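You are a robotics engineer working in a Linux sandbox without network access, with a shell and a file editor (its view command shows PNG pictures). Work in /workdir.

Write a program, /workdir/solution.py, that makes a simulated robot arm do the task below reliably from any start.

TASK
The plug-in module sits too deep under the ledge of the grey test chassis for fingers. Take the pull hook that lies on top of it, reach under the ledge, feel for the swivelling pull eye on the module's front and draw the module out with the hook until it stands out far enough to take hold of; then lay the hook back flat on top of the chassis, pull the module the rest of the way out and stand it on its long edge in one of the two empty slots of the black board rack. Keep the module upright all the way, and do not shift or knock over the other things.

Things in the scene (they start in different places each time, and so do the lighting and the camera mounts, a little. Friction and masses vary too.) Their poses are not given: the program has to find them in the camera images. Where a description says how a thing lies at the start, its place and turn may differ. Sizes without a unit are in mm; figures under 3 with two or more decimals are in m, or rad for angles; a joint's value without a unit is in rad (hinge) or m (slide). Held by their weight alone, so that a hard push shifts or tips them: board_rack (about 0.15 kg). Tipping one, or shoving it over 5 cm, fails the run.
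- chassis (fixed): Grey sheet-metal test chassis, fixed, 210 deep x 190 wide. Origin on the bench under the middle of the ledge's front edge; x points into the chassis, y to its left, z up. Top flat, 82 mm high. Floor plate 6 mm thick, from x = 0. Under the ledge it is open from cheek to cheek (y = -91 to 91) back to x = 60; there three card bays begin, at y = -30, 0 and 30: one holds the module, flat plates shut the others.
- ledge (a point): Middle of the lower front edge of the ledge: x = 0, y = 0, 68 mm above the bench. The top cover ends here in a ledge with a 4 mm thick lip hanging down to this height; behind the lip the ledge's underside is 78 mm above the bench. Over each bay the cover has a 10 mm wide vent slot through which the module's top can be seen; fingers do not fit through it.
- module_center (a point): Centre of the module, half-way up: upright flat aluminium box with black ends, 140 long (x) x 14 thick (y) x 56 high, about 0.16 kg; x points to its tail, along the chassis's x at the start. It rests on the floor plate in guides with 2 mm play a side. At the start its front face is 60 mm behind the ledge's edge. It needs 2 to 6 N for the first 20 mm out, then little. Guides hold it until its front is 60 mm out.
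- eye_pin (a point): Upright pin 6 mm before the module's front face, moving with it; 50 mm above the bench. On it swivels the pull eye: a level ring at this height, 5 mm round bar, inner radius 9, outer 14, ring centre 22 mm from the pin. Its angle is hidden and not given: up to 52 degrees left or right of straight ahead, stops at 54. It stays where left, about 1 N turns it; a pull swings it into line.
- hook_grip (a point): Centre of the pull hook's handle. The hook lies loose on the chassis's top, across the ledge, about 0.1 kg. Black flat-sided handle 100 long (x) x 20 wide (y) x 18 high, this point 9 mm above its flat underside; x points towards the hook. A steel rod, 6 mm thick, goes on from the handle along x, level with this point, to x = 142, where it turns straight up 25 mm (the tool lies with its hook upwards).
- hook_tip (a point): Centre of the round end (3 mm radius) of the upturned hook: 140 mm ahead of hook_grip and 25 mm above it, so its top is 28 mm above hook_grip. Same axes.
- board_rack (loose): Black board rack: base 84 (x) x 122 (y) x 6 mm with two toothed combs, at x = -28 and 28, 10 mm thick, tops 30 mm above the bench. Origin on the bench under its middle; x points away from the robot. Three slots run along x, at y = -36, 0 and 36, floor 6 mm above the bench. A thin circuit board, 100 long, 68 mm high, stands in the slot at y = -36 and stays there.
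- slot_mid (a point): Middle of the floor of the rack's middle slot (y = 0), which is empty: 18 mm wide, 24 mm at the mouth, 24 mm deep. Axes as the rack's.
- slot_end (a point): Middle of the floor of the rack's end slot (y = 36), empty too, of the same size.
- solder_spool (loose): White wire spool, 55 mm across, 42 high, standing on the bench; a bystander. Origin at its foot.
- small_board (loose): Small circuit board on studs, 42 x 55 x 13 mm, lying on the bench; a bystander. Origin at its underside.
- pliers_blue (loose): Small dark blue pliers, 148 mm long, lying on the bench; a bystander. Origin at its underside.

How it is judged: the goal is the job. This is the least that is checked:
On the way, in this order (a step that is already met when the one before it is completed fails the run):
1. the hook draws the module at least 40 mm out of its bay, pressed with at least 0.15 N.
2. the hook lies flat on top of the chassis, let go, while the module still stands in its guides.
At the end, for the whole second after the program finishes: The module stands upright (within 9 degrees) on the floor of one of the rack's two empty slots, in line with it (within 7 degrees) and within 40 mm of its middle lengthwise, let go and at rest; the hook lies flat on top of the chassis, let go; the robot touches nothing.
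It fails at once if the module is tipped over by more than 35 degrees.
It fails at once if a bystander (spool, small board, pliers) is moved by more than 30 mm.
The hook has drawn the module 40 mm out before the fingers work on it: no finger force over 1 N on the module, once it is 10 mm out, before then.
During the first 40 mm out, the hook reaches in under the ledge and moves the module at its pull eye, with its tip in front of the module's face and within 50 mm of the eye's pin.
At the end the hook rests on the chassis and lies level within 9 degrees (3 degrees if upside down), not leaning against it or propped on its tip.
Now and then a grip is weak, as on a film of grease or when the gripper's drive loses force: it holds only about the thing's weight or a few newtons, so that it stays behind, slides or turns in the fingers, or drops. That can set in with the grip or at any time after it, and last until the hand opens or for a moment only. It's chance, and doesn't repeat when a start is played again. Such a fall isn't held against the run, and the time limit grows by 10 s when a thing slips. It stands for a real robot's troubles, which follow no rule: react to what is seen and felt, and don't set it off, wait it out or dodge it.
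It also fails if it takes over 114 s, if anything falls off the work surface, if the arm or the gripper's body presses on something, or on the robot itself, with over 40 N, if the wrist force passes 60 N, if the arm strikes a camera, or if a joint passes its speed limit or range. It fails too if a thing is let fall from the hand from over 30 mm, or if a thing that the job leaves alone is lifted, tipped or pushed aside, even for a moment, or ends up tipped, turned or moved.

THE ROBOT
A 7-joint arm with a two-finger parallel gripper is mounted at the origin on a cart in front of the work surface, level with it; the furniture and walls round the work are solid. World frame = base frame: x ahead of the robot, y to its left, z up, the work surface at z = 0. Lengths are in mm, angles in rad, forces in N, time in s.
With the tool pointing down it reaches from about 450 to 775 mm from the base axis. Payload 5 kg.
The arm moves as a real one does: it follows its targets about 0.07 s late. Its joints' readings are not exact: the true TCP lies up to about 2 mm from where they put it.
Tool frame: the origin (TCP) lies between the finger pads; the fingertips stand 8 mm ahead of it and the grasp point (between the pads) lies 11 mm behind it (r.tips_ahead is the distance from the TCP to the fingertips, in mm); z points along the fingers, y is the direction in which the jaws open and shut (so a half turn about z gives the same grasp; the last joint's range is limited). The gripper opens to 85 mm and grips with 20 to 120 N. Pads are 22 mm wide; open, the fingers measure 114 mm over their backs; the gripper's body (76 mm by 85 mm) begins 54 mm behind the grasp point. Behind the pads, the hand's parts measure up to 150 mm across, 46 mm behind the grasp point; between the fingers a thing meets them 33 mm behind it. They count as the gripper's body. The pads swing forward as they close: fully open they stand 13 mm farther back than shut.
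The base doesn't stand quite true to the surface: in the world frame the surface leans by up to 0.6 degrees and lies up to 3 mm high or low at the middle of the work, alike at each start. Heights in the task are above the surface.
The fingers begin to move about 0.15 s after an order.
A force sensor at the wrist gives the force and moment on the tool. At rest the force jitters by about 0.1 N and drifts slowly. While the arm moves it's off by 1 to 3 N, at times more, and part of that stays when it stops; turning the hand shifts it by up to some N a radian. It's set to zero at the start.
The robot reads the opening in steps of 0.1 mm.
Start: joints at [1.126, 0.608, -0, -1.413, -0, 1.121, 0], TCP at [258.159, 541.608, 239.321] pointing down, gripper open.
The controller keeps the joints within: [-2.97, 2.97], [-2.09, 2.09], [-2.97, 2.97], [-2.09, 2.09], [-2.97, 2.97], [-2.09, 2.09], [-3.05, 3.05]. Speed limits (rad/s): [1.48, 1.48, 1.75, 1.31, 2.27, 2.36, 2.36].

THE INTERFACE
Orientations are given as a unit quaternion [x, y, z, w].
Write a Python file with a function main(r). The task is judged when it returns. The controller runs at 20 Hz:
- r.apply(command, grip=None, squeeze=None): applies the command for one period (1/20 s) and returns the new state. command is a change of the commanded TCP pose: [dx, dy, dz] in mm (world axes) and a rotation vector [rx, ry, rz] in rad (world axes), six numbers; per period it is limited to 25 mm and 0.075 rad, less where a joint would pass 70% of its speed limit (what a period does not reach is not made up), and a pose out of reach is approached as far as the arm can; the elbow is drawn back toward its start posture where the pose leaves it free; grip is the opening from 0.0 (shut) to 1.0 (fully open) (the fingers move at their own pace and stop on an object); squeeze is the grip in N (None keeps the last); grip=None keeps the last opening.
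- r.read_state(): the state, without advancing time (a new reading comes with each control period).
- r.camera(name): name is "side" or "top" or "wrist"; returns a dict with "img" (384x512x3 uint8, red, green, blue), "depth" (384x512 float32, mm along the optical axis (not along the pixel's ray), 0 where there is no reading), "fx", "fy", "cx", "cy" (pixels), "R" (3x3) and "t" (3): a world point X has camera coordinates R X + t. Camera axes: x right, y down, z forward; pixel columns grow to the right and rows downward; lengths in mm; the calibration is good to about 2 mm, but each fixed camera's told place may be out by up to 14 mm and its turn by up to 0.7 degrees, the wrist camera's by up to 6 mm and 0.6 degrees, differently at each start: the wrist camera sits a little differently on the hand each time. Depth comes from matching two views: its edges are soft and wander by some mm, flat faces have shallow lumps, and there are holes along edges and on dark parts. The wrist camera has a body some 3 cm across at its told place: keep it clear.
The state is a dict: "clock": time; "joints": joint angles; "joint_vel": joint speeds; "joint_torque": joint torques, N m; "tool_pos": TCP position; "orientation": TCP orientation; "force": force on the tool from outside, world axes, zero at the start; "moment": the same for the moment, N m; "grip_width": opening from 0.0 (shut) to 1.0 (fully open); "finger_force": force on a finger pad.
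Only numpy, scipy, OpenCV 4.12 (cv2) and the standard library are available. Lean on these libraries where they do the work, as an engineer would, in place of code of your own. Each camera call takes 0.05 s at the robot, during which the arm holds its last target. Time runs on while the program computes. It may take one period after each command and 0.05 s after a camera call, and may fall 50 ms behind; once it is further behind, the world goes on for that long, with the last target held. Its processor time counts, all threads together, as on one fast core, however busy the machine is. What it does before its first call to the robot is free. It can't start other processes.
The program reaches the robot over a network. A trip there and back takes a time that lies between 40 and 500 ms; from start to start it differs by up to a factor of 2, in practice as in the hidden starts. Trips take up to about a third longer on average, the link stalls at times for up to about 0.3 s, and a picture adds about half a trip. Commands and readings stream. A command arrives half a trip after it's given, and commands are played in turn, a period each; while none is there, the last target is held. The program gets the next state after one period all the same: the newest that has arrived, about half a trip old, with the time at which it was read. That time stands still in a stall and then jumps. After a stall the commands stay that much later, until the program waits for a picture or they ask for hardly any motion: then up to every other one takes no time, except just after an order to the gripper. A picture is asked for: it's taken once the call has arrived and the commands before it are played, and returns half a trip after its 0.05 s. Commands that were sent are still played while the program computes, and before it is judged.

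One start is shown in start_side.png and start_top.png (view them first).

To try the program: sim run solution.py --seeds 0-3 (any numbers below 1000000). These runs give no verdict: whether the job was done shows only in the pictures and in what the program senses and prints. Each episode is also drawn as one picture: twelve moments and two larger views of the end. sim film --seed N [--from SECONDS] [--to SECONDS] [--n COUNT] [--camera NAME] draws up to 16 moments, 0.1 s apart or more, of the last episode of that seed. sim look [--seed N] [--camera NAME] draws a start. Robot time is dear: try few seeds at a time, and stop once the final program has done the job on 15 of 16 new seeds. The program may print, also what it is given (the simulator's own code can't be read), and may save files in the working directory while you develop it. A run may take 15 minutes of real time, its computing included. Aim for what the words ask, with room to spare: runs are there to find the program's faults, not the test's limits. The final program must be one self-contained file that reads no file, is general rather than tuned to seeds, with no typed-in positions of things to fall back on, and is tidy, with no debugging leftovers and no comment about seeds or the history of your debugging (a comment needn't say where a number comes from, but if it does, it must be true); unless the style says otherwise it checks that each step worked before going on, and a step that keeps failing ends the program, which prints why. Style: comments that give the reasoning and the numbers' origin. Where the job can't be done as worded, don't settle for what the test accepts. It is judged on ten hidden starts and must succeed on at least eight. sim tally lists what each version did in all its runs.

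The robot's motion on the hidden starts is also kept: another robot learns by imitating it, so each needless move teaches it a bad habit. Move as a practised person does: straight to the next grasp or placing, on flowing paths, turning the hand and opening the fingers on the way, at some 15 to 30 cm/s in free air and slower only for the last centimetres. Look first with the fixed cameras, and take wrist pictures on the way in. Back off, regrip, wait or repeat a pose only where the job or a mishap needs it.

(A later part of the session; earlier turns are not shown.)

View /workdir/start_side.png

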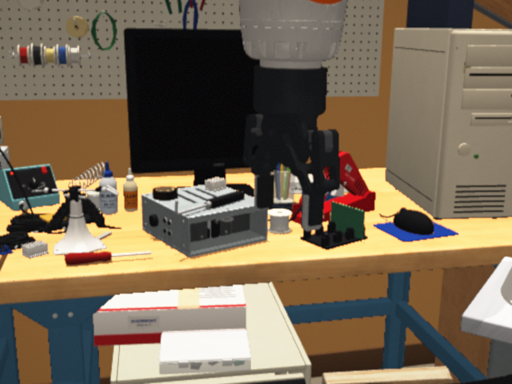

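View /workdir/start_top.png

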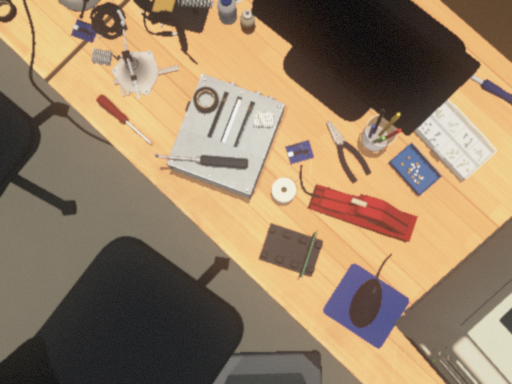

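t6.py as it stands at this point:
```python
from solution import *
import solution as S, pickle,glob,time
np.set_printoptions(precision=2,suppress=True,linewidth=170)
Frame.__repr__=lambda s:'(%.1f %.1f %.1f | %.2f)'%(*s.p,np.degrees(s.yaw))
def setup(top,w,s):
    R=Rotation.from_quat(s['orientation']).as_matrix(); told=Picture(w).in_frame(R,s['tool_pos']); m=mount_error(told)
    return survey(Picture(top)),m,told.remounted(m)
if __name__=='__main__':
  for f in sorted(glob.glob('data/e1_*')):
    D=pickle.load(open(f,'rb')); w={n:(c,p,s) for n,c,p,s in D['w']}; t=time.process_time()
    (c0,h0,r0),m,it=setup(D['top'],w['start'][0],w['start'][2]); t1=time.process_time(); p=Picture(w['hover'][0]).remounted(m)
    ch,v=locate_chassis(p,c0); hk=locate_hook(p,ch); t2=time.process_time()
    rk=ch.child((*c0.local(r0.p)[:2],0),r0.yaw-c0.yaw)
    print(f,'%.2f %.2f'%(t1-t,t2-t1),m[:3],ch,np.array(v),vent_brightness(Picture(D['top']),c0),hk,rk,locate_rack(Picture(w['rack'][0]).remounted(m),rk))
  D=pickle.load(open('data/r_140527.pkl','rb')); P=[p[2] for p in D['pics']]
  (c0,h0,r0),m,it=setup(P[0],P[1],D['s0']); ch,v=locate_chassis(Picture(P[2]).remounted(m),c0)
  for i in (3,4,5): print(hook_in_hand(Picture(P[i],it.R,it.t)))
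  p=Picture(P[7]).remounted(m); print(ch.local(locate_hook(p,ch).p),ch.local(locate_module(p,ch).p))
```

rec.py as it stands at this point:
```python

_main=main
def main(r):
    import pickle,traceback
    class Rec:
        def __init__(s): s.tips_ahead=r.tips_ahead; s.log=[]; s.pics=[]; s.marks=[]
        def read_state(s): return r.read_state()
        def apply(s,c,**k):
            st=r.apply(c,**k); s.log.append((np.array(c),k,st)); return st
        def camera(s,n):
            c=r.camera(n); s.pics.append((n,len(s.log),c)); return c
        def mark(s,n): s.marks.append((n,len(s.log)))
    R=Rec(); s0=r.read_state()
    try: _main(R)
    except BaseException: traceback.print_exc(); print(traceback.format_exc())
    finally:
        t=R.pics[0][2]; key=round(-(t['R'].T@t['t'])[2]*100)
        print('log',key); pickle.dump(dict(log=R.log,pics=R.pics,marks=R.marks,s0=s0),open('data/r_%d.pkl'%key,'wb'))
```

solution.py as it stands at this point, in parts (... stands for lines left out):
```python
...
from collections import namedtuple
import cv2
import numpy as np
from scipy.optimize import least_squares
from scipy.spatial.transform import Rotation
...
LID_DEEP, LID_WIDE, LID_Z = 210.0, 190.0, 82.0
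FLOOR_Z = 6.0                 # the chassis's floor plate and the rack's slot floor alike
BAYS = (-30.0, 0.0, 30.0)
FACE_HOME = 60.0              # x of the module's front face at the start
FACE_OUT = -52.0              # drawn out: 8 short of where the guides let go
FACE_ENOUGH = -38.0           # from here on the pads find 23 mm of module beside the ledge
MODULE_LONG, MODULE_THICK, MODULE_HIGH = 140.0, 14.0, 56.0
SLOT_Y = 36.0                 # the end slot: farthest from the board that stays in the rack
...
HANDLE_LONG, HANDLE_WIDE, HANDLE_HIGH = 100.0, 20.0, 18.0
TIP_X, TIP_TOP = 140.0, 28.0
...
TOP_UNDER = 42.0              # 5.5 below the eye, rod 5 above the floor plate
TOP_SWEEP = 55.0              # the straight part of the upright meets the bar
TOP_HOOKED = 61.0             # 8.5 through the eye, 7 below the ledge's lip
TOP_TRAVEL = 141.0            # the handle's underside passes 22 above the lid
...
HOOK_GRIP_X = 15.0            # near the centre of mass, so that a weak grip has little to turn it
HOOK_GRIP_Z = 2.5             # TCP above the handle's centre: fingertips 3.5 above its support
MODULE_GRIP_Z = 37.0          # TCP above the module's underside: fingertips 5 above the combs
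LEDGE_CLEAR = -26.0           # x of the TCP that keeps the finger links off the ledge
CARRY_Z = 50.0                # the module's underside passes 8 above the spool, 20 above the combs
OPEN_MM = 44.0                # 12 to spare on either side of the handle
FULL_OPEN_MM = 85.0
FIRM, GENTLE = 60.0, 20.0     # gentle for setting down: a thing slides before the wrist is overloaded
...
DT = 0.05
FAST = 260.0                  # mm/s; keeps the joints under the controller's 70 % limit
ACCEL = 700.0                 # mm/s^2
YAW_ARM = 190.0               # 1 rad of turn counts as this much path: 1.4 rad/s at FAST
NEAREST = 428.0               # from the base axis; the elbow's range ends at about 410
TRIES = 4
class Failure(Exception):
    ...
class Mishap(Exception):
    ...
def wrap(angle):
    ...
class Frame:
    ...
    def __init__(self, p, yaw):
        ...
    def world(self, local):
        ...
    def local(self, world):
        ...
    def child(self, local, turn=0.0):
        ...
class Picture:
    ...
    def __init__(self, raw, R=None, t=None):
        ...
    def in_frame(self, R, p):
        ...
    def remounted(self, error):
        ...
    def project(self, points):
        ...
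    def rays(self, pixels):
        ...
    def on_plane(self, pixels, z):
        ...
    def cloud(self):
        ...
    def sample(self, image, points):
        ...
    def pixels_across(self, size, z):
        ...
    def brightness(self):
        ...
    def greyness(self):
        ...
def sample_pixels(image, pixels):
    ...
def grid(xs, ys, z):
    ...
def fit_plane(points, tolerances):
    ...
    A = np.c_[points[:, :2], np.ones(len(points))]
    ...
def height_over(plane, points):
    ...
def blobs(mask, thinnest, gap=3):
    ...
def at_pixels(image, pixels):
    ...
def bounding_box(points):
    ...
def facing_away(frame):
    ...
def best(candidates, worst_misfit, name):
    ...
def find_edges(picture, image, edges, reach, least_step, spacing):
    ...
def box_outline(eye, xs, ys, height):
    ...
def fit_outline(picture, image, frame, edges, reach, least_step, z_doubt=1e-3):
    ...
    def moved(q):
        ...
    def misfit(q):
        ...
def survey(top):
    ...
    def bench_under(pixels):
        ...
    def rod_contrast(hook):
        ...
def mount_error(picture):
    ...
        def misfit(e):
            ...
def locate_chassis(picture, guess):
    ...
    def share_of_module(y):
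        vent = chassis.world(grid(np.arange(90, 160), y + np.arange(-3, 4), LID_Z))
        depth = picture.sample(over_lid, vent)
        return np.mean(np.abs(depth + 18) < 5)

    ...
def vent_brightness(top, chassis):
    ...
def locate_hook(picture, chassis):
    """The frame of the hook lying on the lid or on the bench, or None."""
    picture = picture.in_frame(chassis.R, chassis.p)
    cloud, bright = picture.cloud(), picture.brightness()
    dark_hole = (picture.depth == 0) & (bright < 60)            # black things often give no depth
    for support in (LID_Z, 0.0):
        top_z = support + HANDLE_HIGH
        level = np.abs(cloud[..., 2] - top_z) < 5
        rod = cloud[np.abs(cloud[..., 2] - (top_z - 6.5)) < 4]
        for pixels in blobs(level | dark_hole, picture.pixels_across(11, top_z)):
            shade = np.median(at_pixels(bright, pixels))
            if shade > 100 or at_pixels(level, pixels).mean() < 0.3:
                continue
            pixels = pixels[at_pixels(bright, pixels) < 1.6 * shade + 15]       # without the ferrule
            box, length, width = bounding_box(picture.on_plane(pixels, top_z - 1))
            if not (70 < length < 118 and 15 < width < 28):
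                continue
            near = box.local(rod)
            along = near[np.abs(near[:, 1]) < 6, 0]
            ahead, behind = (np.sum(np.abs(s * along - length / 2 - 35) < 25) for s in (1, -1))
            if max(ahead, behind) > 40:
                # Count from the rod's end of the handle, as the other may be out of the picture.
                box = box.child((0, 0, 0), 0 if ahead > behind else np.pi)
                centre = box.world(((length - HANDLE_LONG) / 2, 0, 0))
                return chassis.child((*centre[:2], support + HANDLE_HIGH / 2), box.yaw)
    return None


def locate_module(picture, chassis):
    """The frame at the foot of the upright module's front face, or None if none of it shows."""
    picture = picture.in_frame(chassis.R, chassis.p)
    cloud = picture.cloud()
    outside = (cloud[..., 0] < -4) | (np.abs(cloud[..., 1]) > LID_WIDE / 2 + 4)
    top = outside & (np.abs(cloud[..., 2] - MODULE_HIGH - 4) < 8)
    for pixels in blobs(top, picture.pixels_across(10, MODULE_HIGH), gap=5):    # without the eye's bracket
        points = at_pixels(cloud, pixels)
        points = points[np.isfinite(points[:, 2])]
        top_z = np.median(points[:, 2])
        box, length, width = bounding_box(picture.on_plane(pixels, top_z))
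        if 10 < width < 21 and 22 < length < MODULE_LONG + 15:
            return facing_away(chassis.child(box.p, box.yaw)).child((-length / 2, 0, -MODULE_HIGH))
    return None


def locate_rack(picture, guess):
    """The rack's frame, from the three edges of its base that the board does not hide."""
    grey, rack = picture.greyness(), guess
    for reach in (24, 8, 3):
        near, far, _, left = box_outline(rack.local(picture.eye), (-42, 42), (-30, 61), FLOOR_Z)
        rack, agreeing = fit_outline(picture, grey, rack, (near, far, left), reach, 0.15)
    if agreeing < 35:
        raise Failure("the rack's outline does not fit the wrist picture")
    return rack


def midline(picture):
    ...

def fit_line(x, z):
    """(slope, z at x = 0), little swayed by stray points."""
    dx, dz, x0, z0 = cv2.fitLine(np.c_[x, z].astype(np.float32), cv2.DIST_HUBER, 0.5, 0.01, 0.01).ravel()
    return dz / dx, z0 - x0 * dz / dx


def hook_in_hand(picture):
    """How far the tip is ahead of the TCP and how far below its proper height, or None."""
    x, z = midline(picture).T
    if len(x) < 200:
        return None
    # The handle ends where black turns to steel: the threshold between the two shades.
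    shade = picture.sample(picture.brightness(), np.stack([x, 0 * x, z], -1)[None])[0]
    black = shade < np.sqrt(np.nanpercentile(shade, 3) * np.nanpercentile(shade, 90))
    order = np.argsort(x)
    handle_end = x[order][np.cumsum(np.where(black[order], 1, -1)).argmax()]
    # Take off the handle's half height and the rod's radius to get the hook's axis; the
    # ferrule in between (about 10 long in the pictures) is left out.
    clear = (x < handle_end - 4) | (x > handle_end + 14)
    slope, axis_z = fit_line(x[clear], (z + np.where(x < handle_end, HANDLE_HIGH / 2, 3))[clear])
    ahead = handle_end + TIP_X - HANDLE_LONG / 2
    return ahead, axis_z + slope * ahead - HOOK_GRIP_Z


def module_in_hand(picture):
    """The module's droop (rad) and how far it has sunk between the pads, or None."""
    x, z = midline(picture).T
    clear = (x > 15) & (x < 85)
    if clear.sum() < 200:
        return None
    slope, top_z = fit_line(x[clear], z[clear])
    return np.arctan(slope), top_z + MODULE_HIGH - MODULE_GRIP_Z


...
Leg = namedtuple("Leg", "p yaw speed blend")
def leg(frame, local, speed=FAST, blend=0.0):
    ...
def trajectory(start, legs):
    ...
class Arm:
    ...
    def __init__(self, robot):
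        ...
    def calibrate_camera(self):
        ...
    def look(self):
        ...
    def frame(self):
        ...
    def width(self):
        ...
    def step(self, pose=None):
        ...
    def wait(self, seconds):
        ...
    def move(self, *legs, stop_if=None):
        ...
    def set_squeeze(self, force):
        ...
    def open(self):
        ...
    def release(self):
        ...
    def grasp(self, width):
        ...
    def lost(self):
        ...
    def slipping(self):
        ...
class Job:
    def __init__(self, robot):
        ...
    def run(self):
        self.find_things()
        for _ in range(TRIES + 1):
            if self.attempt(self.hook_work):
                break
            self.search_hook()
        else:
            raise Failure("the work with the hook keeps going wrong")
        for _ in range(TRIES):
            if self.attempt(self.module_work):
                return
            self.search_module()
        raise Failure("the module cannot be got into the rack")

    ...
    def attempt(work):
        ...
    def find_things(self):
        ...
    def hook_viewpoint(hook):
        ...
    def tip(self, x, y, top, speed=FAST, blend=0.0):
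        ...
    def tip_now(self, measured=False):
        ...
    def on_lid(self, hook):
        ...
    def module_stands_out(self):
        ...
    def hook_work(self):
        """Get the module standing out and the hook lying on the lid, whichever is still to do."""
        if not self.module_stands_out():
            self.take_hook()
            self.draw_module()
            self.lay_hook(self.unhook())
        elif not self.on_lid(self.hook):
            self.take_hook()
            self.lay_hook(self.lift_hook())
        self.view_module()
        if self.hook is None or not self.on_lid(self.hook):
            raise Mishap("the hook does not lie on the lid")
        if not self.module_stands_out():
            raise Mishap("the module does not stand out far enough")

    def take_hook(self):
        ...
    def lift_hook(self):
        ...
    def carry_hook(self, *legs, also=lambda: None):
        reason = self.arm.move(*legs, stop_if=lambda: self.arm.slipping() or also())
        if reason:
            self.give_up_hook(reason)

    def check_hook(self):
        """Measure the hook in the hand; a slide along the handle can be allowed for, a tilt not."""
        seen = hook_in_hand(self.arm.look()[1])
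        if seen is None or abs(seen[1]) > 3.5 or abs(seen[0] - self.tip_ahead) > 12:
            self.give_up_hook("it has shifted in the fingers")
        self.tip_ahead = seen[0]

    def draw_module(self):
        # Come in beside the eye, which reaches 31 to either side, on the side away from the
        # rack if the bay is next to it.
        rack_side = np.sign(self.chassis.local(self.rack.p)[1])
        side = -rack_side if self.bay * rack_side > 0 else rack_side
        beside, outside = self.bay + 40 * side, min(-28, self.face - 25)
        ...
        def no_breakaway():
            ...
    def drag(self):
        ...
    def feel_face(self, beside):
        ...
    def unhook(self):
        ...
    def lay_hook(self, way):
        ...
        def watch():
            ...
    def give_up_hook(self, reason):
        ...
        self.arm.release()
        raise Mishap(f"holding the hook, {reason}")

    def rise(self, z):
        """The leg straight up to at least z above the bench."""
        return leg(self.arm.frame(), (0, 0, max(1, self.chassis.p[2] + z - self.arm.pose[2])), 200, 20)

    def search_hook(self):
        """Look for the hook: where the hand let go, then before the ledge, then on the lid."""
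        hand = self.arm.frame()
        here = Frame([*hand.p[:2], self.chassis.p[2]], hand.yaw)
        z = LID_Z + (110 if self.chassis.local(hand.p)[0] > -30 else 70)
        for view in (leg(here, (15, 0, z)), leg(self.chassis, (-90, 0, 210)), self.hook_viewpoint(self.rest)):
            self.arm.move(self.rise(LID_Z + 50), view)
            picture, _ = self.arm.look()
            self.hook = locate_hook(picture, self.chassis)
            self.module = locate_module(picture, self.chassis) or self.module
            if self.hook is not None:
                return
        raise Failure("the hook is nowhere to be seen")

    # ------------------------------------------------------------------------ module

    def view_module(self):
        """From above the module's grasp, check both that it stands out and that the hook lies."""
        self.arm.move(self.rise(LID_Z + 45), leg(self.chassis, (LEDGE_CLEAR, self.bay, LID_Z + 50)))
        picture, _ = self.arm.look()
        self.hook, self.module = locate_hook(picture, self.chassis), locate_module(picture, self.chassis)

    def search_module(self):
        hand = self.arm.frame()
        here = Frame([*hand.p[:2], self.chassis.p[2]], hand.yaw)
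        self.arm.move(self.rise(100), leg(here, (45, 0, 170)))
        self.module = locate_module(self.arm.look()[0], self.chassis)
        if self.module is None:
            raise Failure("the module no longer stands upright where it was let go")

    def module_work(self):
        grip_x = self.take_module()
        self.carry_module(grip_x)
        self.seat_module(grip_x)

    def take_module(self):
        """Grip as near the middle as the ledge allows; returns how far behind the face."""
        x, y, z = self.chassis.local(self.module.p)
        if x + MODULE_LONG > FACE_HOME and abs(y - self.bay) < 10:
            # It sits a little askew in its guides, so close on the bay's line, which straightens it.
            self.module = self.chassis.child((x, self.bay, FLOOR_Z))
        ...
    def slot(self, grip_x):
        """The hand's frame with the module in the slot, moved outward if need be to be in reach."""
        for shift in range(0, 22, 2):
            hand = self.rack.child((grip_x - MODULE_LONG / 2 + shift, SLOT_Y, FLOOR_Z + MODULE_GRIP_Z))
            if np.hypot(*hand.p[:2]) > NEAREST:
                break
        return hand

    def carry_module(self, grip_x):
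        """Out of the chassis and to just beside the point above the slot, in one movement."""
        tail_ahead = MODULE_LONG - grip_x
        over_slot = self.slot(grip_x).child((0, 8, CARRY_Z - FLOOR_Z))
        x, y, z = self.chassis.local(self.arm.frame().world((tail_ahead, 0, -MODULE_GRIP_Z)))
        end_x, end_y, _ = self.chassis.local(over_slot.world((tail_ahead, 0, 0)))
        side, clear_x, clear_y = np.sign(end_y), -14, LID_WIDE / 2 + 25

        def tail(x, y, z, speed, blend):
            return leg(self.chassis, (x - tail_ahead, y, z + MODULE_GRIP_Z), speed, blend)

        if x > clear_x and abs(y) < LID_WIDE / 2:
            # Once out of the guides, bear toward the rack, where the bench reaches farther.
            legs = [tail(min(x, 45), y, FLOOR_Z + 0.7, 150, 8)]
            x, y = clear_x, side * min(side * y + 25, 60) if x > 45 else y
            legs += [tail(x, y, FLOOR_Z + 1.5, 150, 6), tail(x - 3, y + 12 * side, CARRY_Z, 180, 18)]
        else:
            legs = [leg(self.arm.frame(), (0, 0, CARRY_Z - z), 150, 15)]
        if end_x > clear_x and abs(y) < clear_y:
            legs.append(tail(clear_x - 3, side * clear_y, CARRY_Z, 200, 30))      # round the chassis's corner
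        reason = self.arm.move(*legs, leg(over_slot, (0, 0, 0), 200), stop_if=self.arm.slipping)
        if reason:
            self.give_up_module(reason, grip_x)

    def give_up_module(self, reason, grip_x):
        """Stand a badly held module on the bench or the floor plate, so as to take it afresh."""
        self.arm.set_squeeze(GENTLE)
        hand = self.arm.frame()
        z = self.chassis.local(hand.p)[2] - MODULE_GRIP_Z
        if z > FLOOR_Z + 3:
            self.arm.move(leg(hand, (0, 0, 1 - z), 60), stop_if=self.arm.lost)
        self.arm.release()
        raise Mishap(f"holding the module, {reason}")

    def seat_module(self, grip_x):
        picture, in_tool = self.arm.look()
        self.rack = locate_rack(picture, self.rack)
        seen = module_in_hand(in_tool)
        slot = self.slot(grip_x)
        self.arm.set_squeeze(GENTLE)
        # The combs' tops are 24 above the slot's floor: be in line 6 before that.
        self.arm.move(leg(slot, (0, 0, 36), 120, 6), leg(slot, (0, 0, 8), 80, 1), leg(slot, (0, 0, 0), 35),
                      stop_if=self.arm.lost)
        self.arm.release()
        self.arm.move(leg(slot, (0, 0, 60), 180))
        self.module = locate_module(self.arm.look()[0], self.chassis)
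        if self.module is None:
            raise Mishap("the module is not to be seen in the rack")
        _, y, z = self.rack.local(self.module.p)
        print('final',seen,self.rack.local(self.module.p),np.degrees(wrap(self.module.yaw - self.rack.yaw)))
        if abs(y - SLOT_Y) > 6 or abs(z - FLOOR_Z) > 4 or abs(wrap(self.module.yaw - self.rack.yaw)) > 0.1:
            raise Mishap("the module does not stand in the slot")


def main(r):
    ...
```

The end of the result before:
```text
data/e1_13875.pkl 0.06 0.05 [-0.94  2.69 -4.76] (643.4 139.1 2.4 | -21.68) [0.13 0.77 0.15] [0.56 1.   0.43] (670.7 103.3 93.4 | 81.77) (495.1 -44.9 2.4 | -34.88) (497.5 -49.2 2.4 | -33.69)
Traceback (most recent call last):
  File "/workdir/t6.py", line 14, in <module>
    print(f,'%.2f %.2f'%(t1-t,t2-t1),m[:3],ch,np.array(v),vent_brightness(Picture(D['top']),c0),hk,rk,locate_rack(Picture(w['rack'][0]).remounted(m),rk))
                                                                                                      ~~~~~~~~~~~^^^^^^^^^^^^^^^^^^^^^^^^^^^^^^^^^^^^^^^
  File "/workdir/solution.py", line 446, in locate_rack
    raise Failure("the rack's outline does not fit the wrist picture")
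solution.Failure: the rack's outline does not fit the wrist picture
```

```bash
cd /workdir; cat > t7.py <<'E'
from t6 import *
ims=[]
for f in sorted(glob.glob('data/e1_*')):
    D=pickle.load(open(f,'rb')); w={n:(c,p,s) for n,c,p,s in D['w']}
    (c0,h0,r0),m,it=setup(D['top'],w['start'][0],w['start'][2]); p=Picture(w['hover'][0]).remounted(m)
    ch,v=locate_chassis(p,c0); hk=locate_hook(p,ch); print(ch,np.array(v),vent_brightness(Picture(D['top']),c0),hk)
    rack=ch.child((*c0.local(r0.p)[:2],0),r0.yaw-c0.yaw); p=Picture(w['rack'][0]).remounted(m); g=p.greyness()
    im=cv2.cvtColor(np.clip((g+.6)*350,0,255).astype('u1'),cv2.COLOR_GRAY2BGR); print(rack)
    for reach,col in ((24,(0,0,255)),(8,(0,255,0)),(3,(255,0,0))):
        near, far, _, left = box_outline(rack.local(p.eye), (-42, 42), (-30, 61), FLOOR_Z)
        for a,b,_ in (near,far,left): cv2.line(im,*[tuple(p.project(rack.world(q)).astype(int)) for q in (a,b)],col)
        rack,n=fit_outline(p,g,rack,(near,far,left),reach,.15); print('   ',rack,n)
    ims.append(im)
cv2.imwrite('a.png',np.vstack([np.hstack(ims[:3]),np.hstack(ims[3:])]))
E
python3 t7.py
```

View /workdir/a.png

```text
(643.4 139.1 2.4 | -21.68) [0.13 0.77 0.15] [0.56 1.   0.43] (670.7 103.3 93.4 | 81.77)
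(495.1 -44.9 2.4 | -34.88)
    (496.6 -48.9 2.4 | -34.40) 30
    (496.6 -48.7 2.4 | -33.37) 14
    (497.5 -49.2 2.4 | -33.69) 35
(636.6 141.6 2.4 | -5.79) [0.21 0.61 0.37] [0.47 1.   0.42] (675.0 119.1 93.4 | 83.03)
(525.5 -34.8 2.4 | -32.52)
    (525.5 -34.8 2.4 | -32.52) 0
    (522.2 -32.7 2.4 | -32.51) 3
    (522.0 -32.5 2.4 | -32.14) 10
(606.1 119.8 2.5 | -23.04) [0.54 0.34 0.19] [1.   0.43 0.39] (632.9 74.0 93.5 | 53.27)
(484.0 -79.0 2.5 | -36.12)
    (484.2 -76.1 2.5 | -36.88) 50
    (484.2 -76.1 2.5 | -36.96) 51
    (483.9 -75.8 2.5 | -36.93) 51
(644.2 126.3 1.9 | -17.97) [0.69 0.18 0.  ] [1.   0.4  0.33] (677.0 67.1 92.9 | 62.84)
(458.2 -73.0 1.9 | -22.98)
    (455.6 -70.8 1.9 | -22.80) 51
    (455.6 -70.8 1.9 | -22.77) 51
    (455.2 -70.6 1.9 | -22.80) 51
(621.4 132.6 2.1 | -12.73) [0.28 0.19 0.97] [0.59 0.46 1.  ] (661.1 85.4 93.1 | 92.88)
(455.4 -85.2 2.1 | -30.96)
    (453.4 -82.9 2.1 | -31.14) 51
    (453.4 -82.9 2.1 | -31.10) 51
    (453.0 -82.7 2.1 | -31.21) 51
(613.1 118.6 2.2 | -21.60) [0.66 0.33 0.08] [1.   0.68 0.58] (638.3 63.7 93.2 | 67.07)
(462.7 -69.1 2.2 | -21.69)
    (461.2 -70.4 2.2 | -21.36) 51
    (461.3 -70.4 2.2 | -21.33) 52
    (460.9 -70.2 2.2 | -21.38) 51
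```

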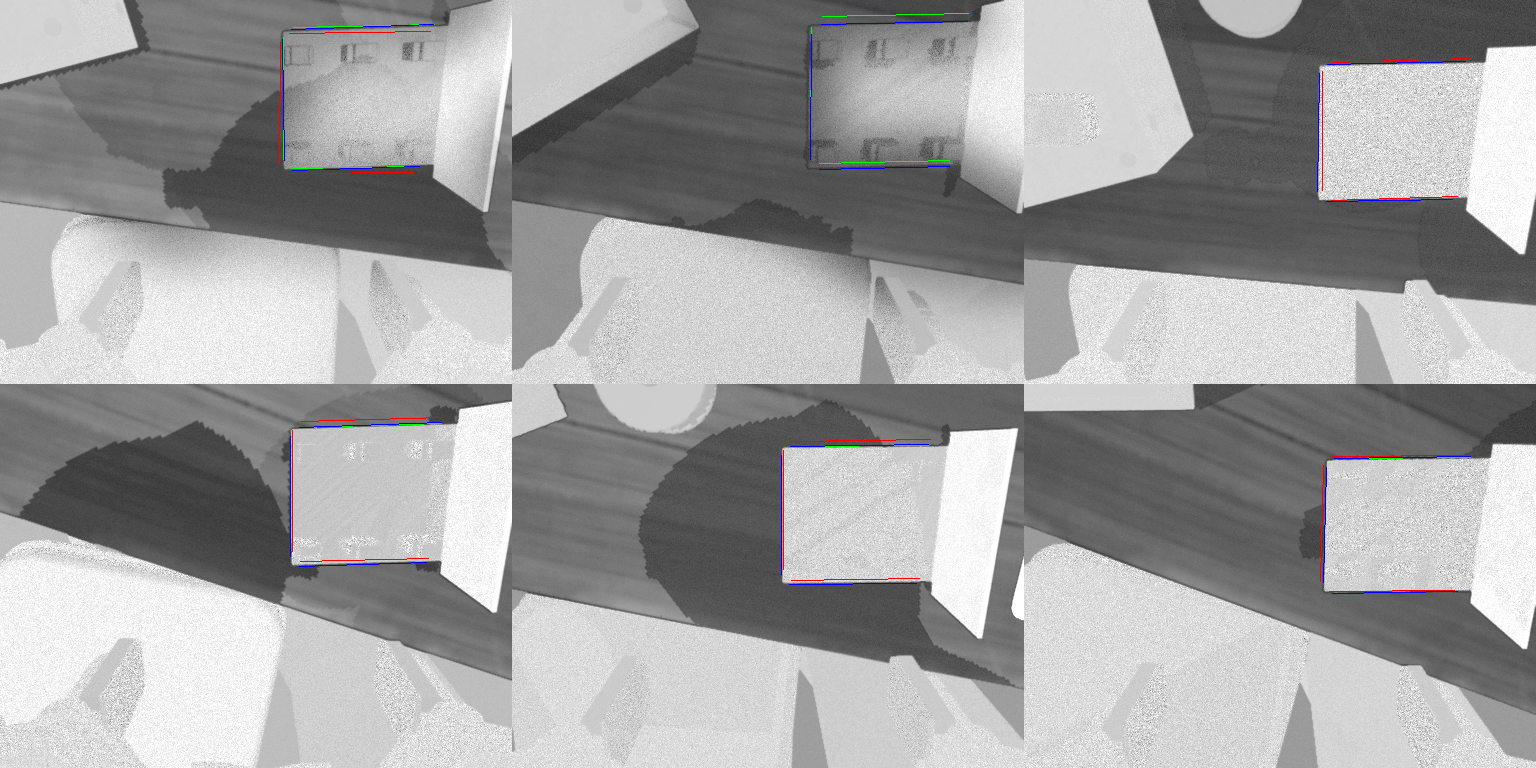

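```bash
cd /workdir; python3 - <<'E'
s=open('solution.py').read()
s=s.replace('''    grey, rack = picture.greyness(), guess
    for reach in (24, 8, 3):
''','''    # By ratio the step from wood to black far exceeds that of any shadow's edge.  Colour
    # would not do: glare from the bench tints the rack orange.
    darkness, rack = -np.log(picture.brightness() + 30), guess
    for reach in (24, 8, 3):
''').replace("fit_outline(picture, grey, rack, (near, far, left), reach, 0.15)","fit_outline(picture, darkness, rack, (near, far, left), reach, 0.25)")
s=s.replace('''            shade = np.median(at_pixels(bright, pixels))
            if shade > 100 or at_pixels(level, pixels).mean() < 0.3:
                continue
''','''            red, green, _ = colour = np.median(at_pixels(picture.img, pixels), axis=0)
            shade = colour.max()
            if shade > 125 or red > 2 * green + 10 or at_pixels(level, pixels).mean() < 0.3:
                continue
''').replace("np.abs(depth + 18) < 5","np.abs(depth + 19) < 5")
open('solution.py','w').write(s)
E
python3 t6.py
cat > rec.py <<'E'

_main=main
def main(r):
    import pickle,traceback
    Frame.__repr__=lambda s:'(%.1f %.1f %.1f | %.2f)'%(*s.p,np.degrees(s.yaw))
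    np.set_printoptions(precision=2,suppress=True)
    class Rec:
        def __init__(s): s.log=[]; s.pics=[]; s.marks=[]
        def read_state(s): return r.read_state()
        def apply(s,c,**k):
            if 'fault' in globals(): c,k=fault(s,c,k)
            st=r.apply(c,**k); s.log.append((np.array(c),k,st)); return st
        def camera(s,n):
            c=r.camera(n); s.pics.append((n,len(s.log),c)); return c
    R=Rec(); s0=r.read_state(); out=[]
    def tr(name):
        f=globals()[name]
        def g(*a):
            v=f(*a); out.append('%s@%.1f=%s'%(name.replace('locate_',''),r.read_state()['clock'],np.array(v) if name.endswith('hand') and v else v if name!='locate_chassis' else (v[0],np.array(v[1])))); return v
        globals()[name]=g
    for n in ('locate_chassis','locate_hook','locate_module','locate_rack','hook_in_hand','module_in_hand'): tr(n)
    for n in ('take_hook','draw_module','feel_face','lay_hook','give_up_hook','search_hook','view_module','take_module','carry_module','seat_module','give_up_module','search_module'):
        def w(f,n=n):
            def g(s,*a): R.marks.append((n,len(R.log))); R.job=s; return f(s,*a)
            return g
        setattr(Job,n,w(getattr(Job,n)))
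    try: _main(R)
    except BaseException as e: print(traceback.format_exc()[-700:] if 'Over' not in type(e).__name__ else 'OVER')
    finally:
        t=R.pics[0][2]; key=round(-(t['R'].T@t['t'])[2]*100)
        print('log',key,'bay',getattr(getattr(R,'job',0),'bay',None),'; '.join(out)); pickle.dump(dict(log=R.log,pics=R.pics,marks=R.marks,s0=s0),open('data/r_%d.pkl'%key,'wb'))
E
cat solution.py rec.py > run.py; sim run run.py --seeds 0-3
```

```text
data/e1_13875.pkl 0.06 0.05 [-0.94  2.69 -4.76] (643.4 139.1 2.4 | -21.68) [0.11 0.74 0.14] [0.56 1.   0.43] (670.7 103.3 93.4 | 81.77) (495.1 -44.9 2.4 | -34.88) (496.6 -47.9 2.4 | -33.66)
data/e1_13944.pkl 0.05 0.04 [ 3.07 -2.13 -0.55] (636.6 141.6 2.4 | -5.79) [0.18 0.58 0.38] [0.47 1.   0.42] (675.0 119.1 93.4 | 83.03) (525.5 -34.8 2.4 | -32.52) (523.7 -30.7 2.4 | -32.36)
data/e1_14053.pkl 0.05 0.04 [-3.54 -2.91 -0.05] (606.1 119.8 2.5 | -23.04) [0.49 0.31 0.19] [1.   0.43 0.39] (632.9 74.0 93.5 | 53.27) (484.0 -79.0 2.5 | -36.12) (484.3 -75.8 2.5 | -36.84)
data/e1_14199.pkl 0.05 0.04 [-2.58  4.81 -1.84] (644.2 126.3 1.9 | -17.97) [0.68 0.17 0.  ] [1.   0.4  0.33] (677.0 67.1 92.9 | 62.84) (458.2 -73.0 1.9 | -22.98) (455.8 -70.4 1.9 | -22.84)
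data/e1_14253.pkl 0.06 0.04 [-1.44  0.15  1.66] (621.4 132.6 2.1 | -12.73) [0.28 0.2  0.97] [0.59 0.46 1.  ] (661.1 85.4 93.1 | 92.88) (455.4 -85.2 2.1 | -30.96) (453.4 -82.6 2.1 | -31.13)
data/e1_14321.pkl 0.05 0.04 [-1.45 -3.34 -3.05] (613.1 118.6 2.2 | -21.60) [0.61 0.34 0.09] [1.   0.68 0.58] (638.3 63.7 93.2 | 67.07) (462.7 -69.1 2.2 | -21.69) (461.4 -70.0 2.2 | -21.45)
(np.float64(111.77353992028381), np.float64(-0.47706847968616684))
(np.float64(111.75320412046966), np.float64(-0.3250902129110438))
(np.float64(111.85271420646109), np.float64(-0.4579750546750043))
[ 44.97 -35.37  91.  ] [-51.98 -35.17   6.15]
seed 0: stopped at 9.78 s: the force at the wrist passed 60 N (9.78 s)
  peaks (forces smoothed over 0.04 s; joint_speed as a share of its limit): {'wrist_N': 65.6, 'joint_speed': 0.49}
  printed:
    OVER
    log 140527 bay -30.0 chassis@3.6=((606.0 120.1 2.4 | -23.06), array([0.7 , 0.22, 0.  ])); hook@3.6=(632.1 73.5 93.4 | 53.22); hook_in_hand@7.7=[123.47  -3.94]
seed 1: ran (26.74 s)
  peaks (forces smoothed over 0.04 s; joint_speed as a share of its limit): {'wrist_N': 5.91, 'joint_speed': 0.51}
  printed:
    final (np.float32(0.0007318395), np.float32(-0.50270844)) [-61.61  35.87   5.21] -0.43540900444055036
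    done: the module stands in the rack and the hook lies on the chassis
    log 139440 bay 0.0 chassis@3.8=((636.4 141.8 2.5 | -5.80), array([0.41, 0.72, 0.25])); hook@3.8=(674.8 119.2 93.5 | 82.52); hook_in_hand@8.3=[122.86  -0.95]; hook_in_hand@12.8=[122.96  -0.91]; hook@18.8=(678.5 108.0 93.5 | 83.76); module@18.8=(582.2 143.1 9.1 | -4.91); rack@23.1=(522.8 -30.6 2.5 | -32.40); module_in_hand@23.1=[ 0.  -0.5]; module@25.3=(490.0 32.7 7.7 | -32.83)
seed 2: ran (26.34 s)
  peaks (forces smoothed over 0.04 s; joint_speed as a share of its limit): {'wrist_N': 6.94, 'joint_speed': 0.51}
  printed:
    final (np.float32(0.0013557124), np.float32(-0.2768135)) [-70.47  35.02   5.27] 0.09846043456303952
    done: the module stands in the rack and the hook lies on the chassis
    log 143213 bay -30.0 chassis@3.8=((612.8 118.4 2.0 | -21.58), array([0.65, 0.26, 0.02])); hook@3.8=(637.9 63.4 93.0 | 67.00); hook_in_hand@8.1=[123.21  -1.03]; hook_in_hand@12.6=[123.34  -0.95]; hook@18.6=(638.7 59.9 93.0 | 68.26); module@18.6=(554.1 112.1 8.1 | -22.98); rack@22.7=(460.9 -69.3 2.0 | -21.41); module_in_hand@22.7=[ 0.   -0.28]; module@24.9=(408.0 -11.0 7.2 | -21.31)
seed 3: stopped at 26.62 s: the force at the wrist passed 60 N (26.62 s)
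  peaks (forces smoothed over 0.04 s; joint_speed as a share of its limit): {'wrist_N': 60.62, 'joint_speed': 0.52}
  printed:
    mishap: holding the module, the grip went weak
    OVER
    log 142530 bay 30.0 chassis@3.7=((621.2 132.7 2.0 | -12.72), array([0.28, 0.11, 0.97])); hook@3.7=(661.2 85.3 93.0 | 92.40); hook_in_hand@8.2=[123.74  -1.21]; hook_in_hand@12.6=[123.69  -1.17]; hook@18.5=(662.3 108.7 93.0 | 77.17); module@18.5=(575.9 168.0 9.1 | -8.33); module@22.1=(563.1 184.7 5.4 | -19.65)
seed 0 drawn, picture: /workdir/pics/film_25_0.png
seed 1 drawn, picture: /workdir/pics/film_25_1.png
seed 2 drawn, picture: /workdir/pics/film_25_2.png
seed 3 drawn, picture: /workdir/pics/film_25_3.png
4 run
```

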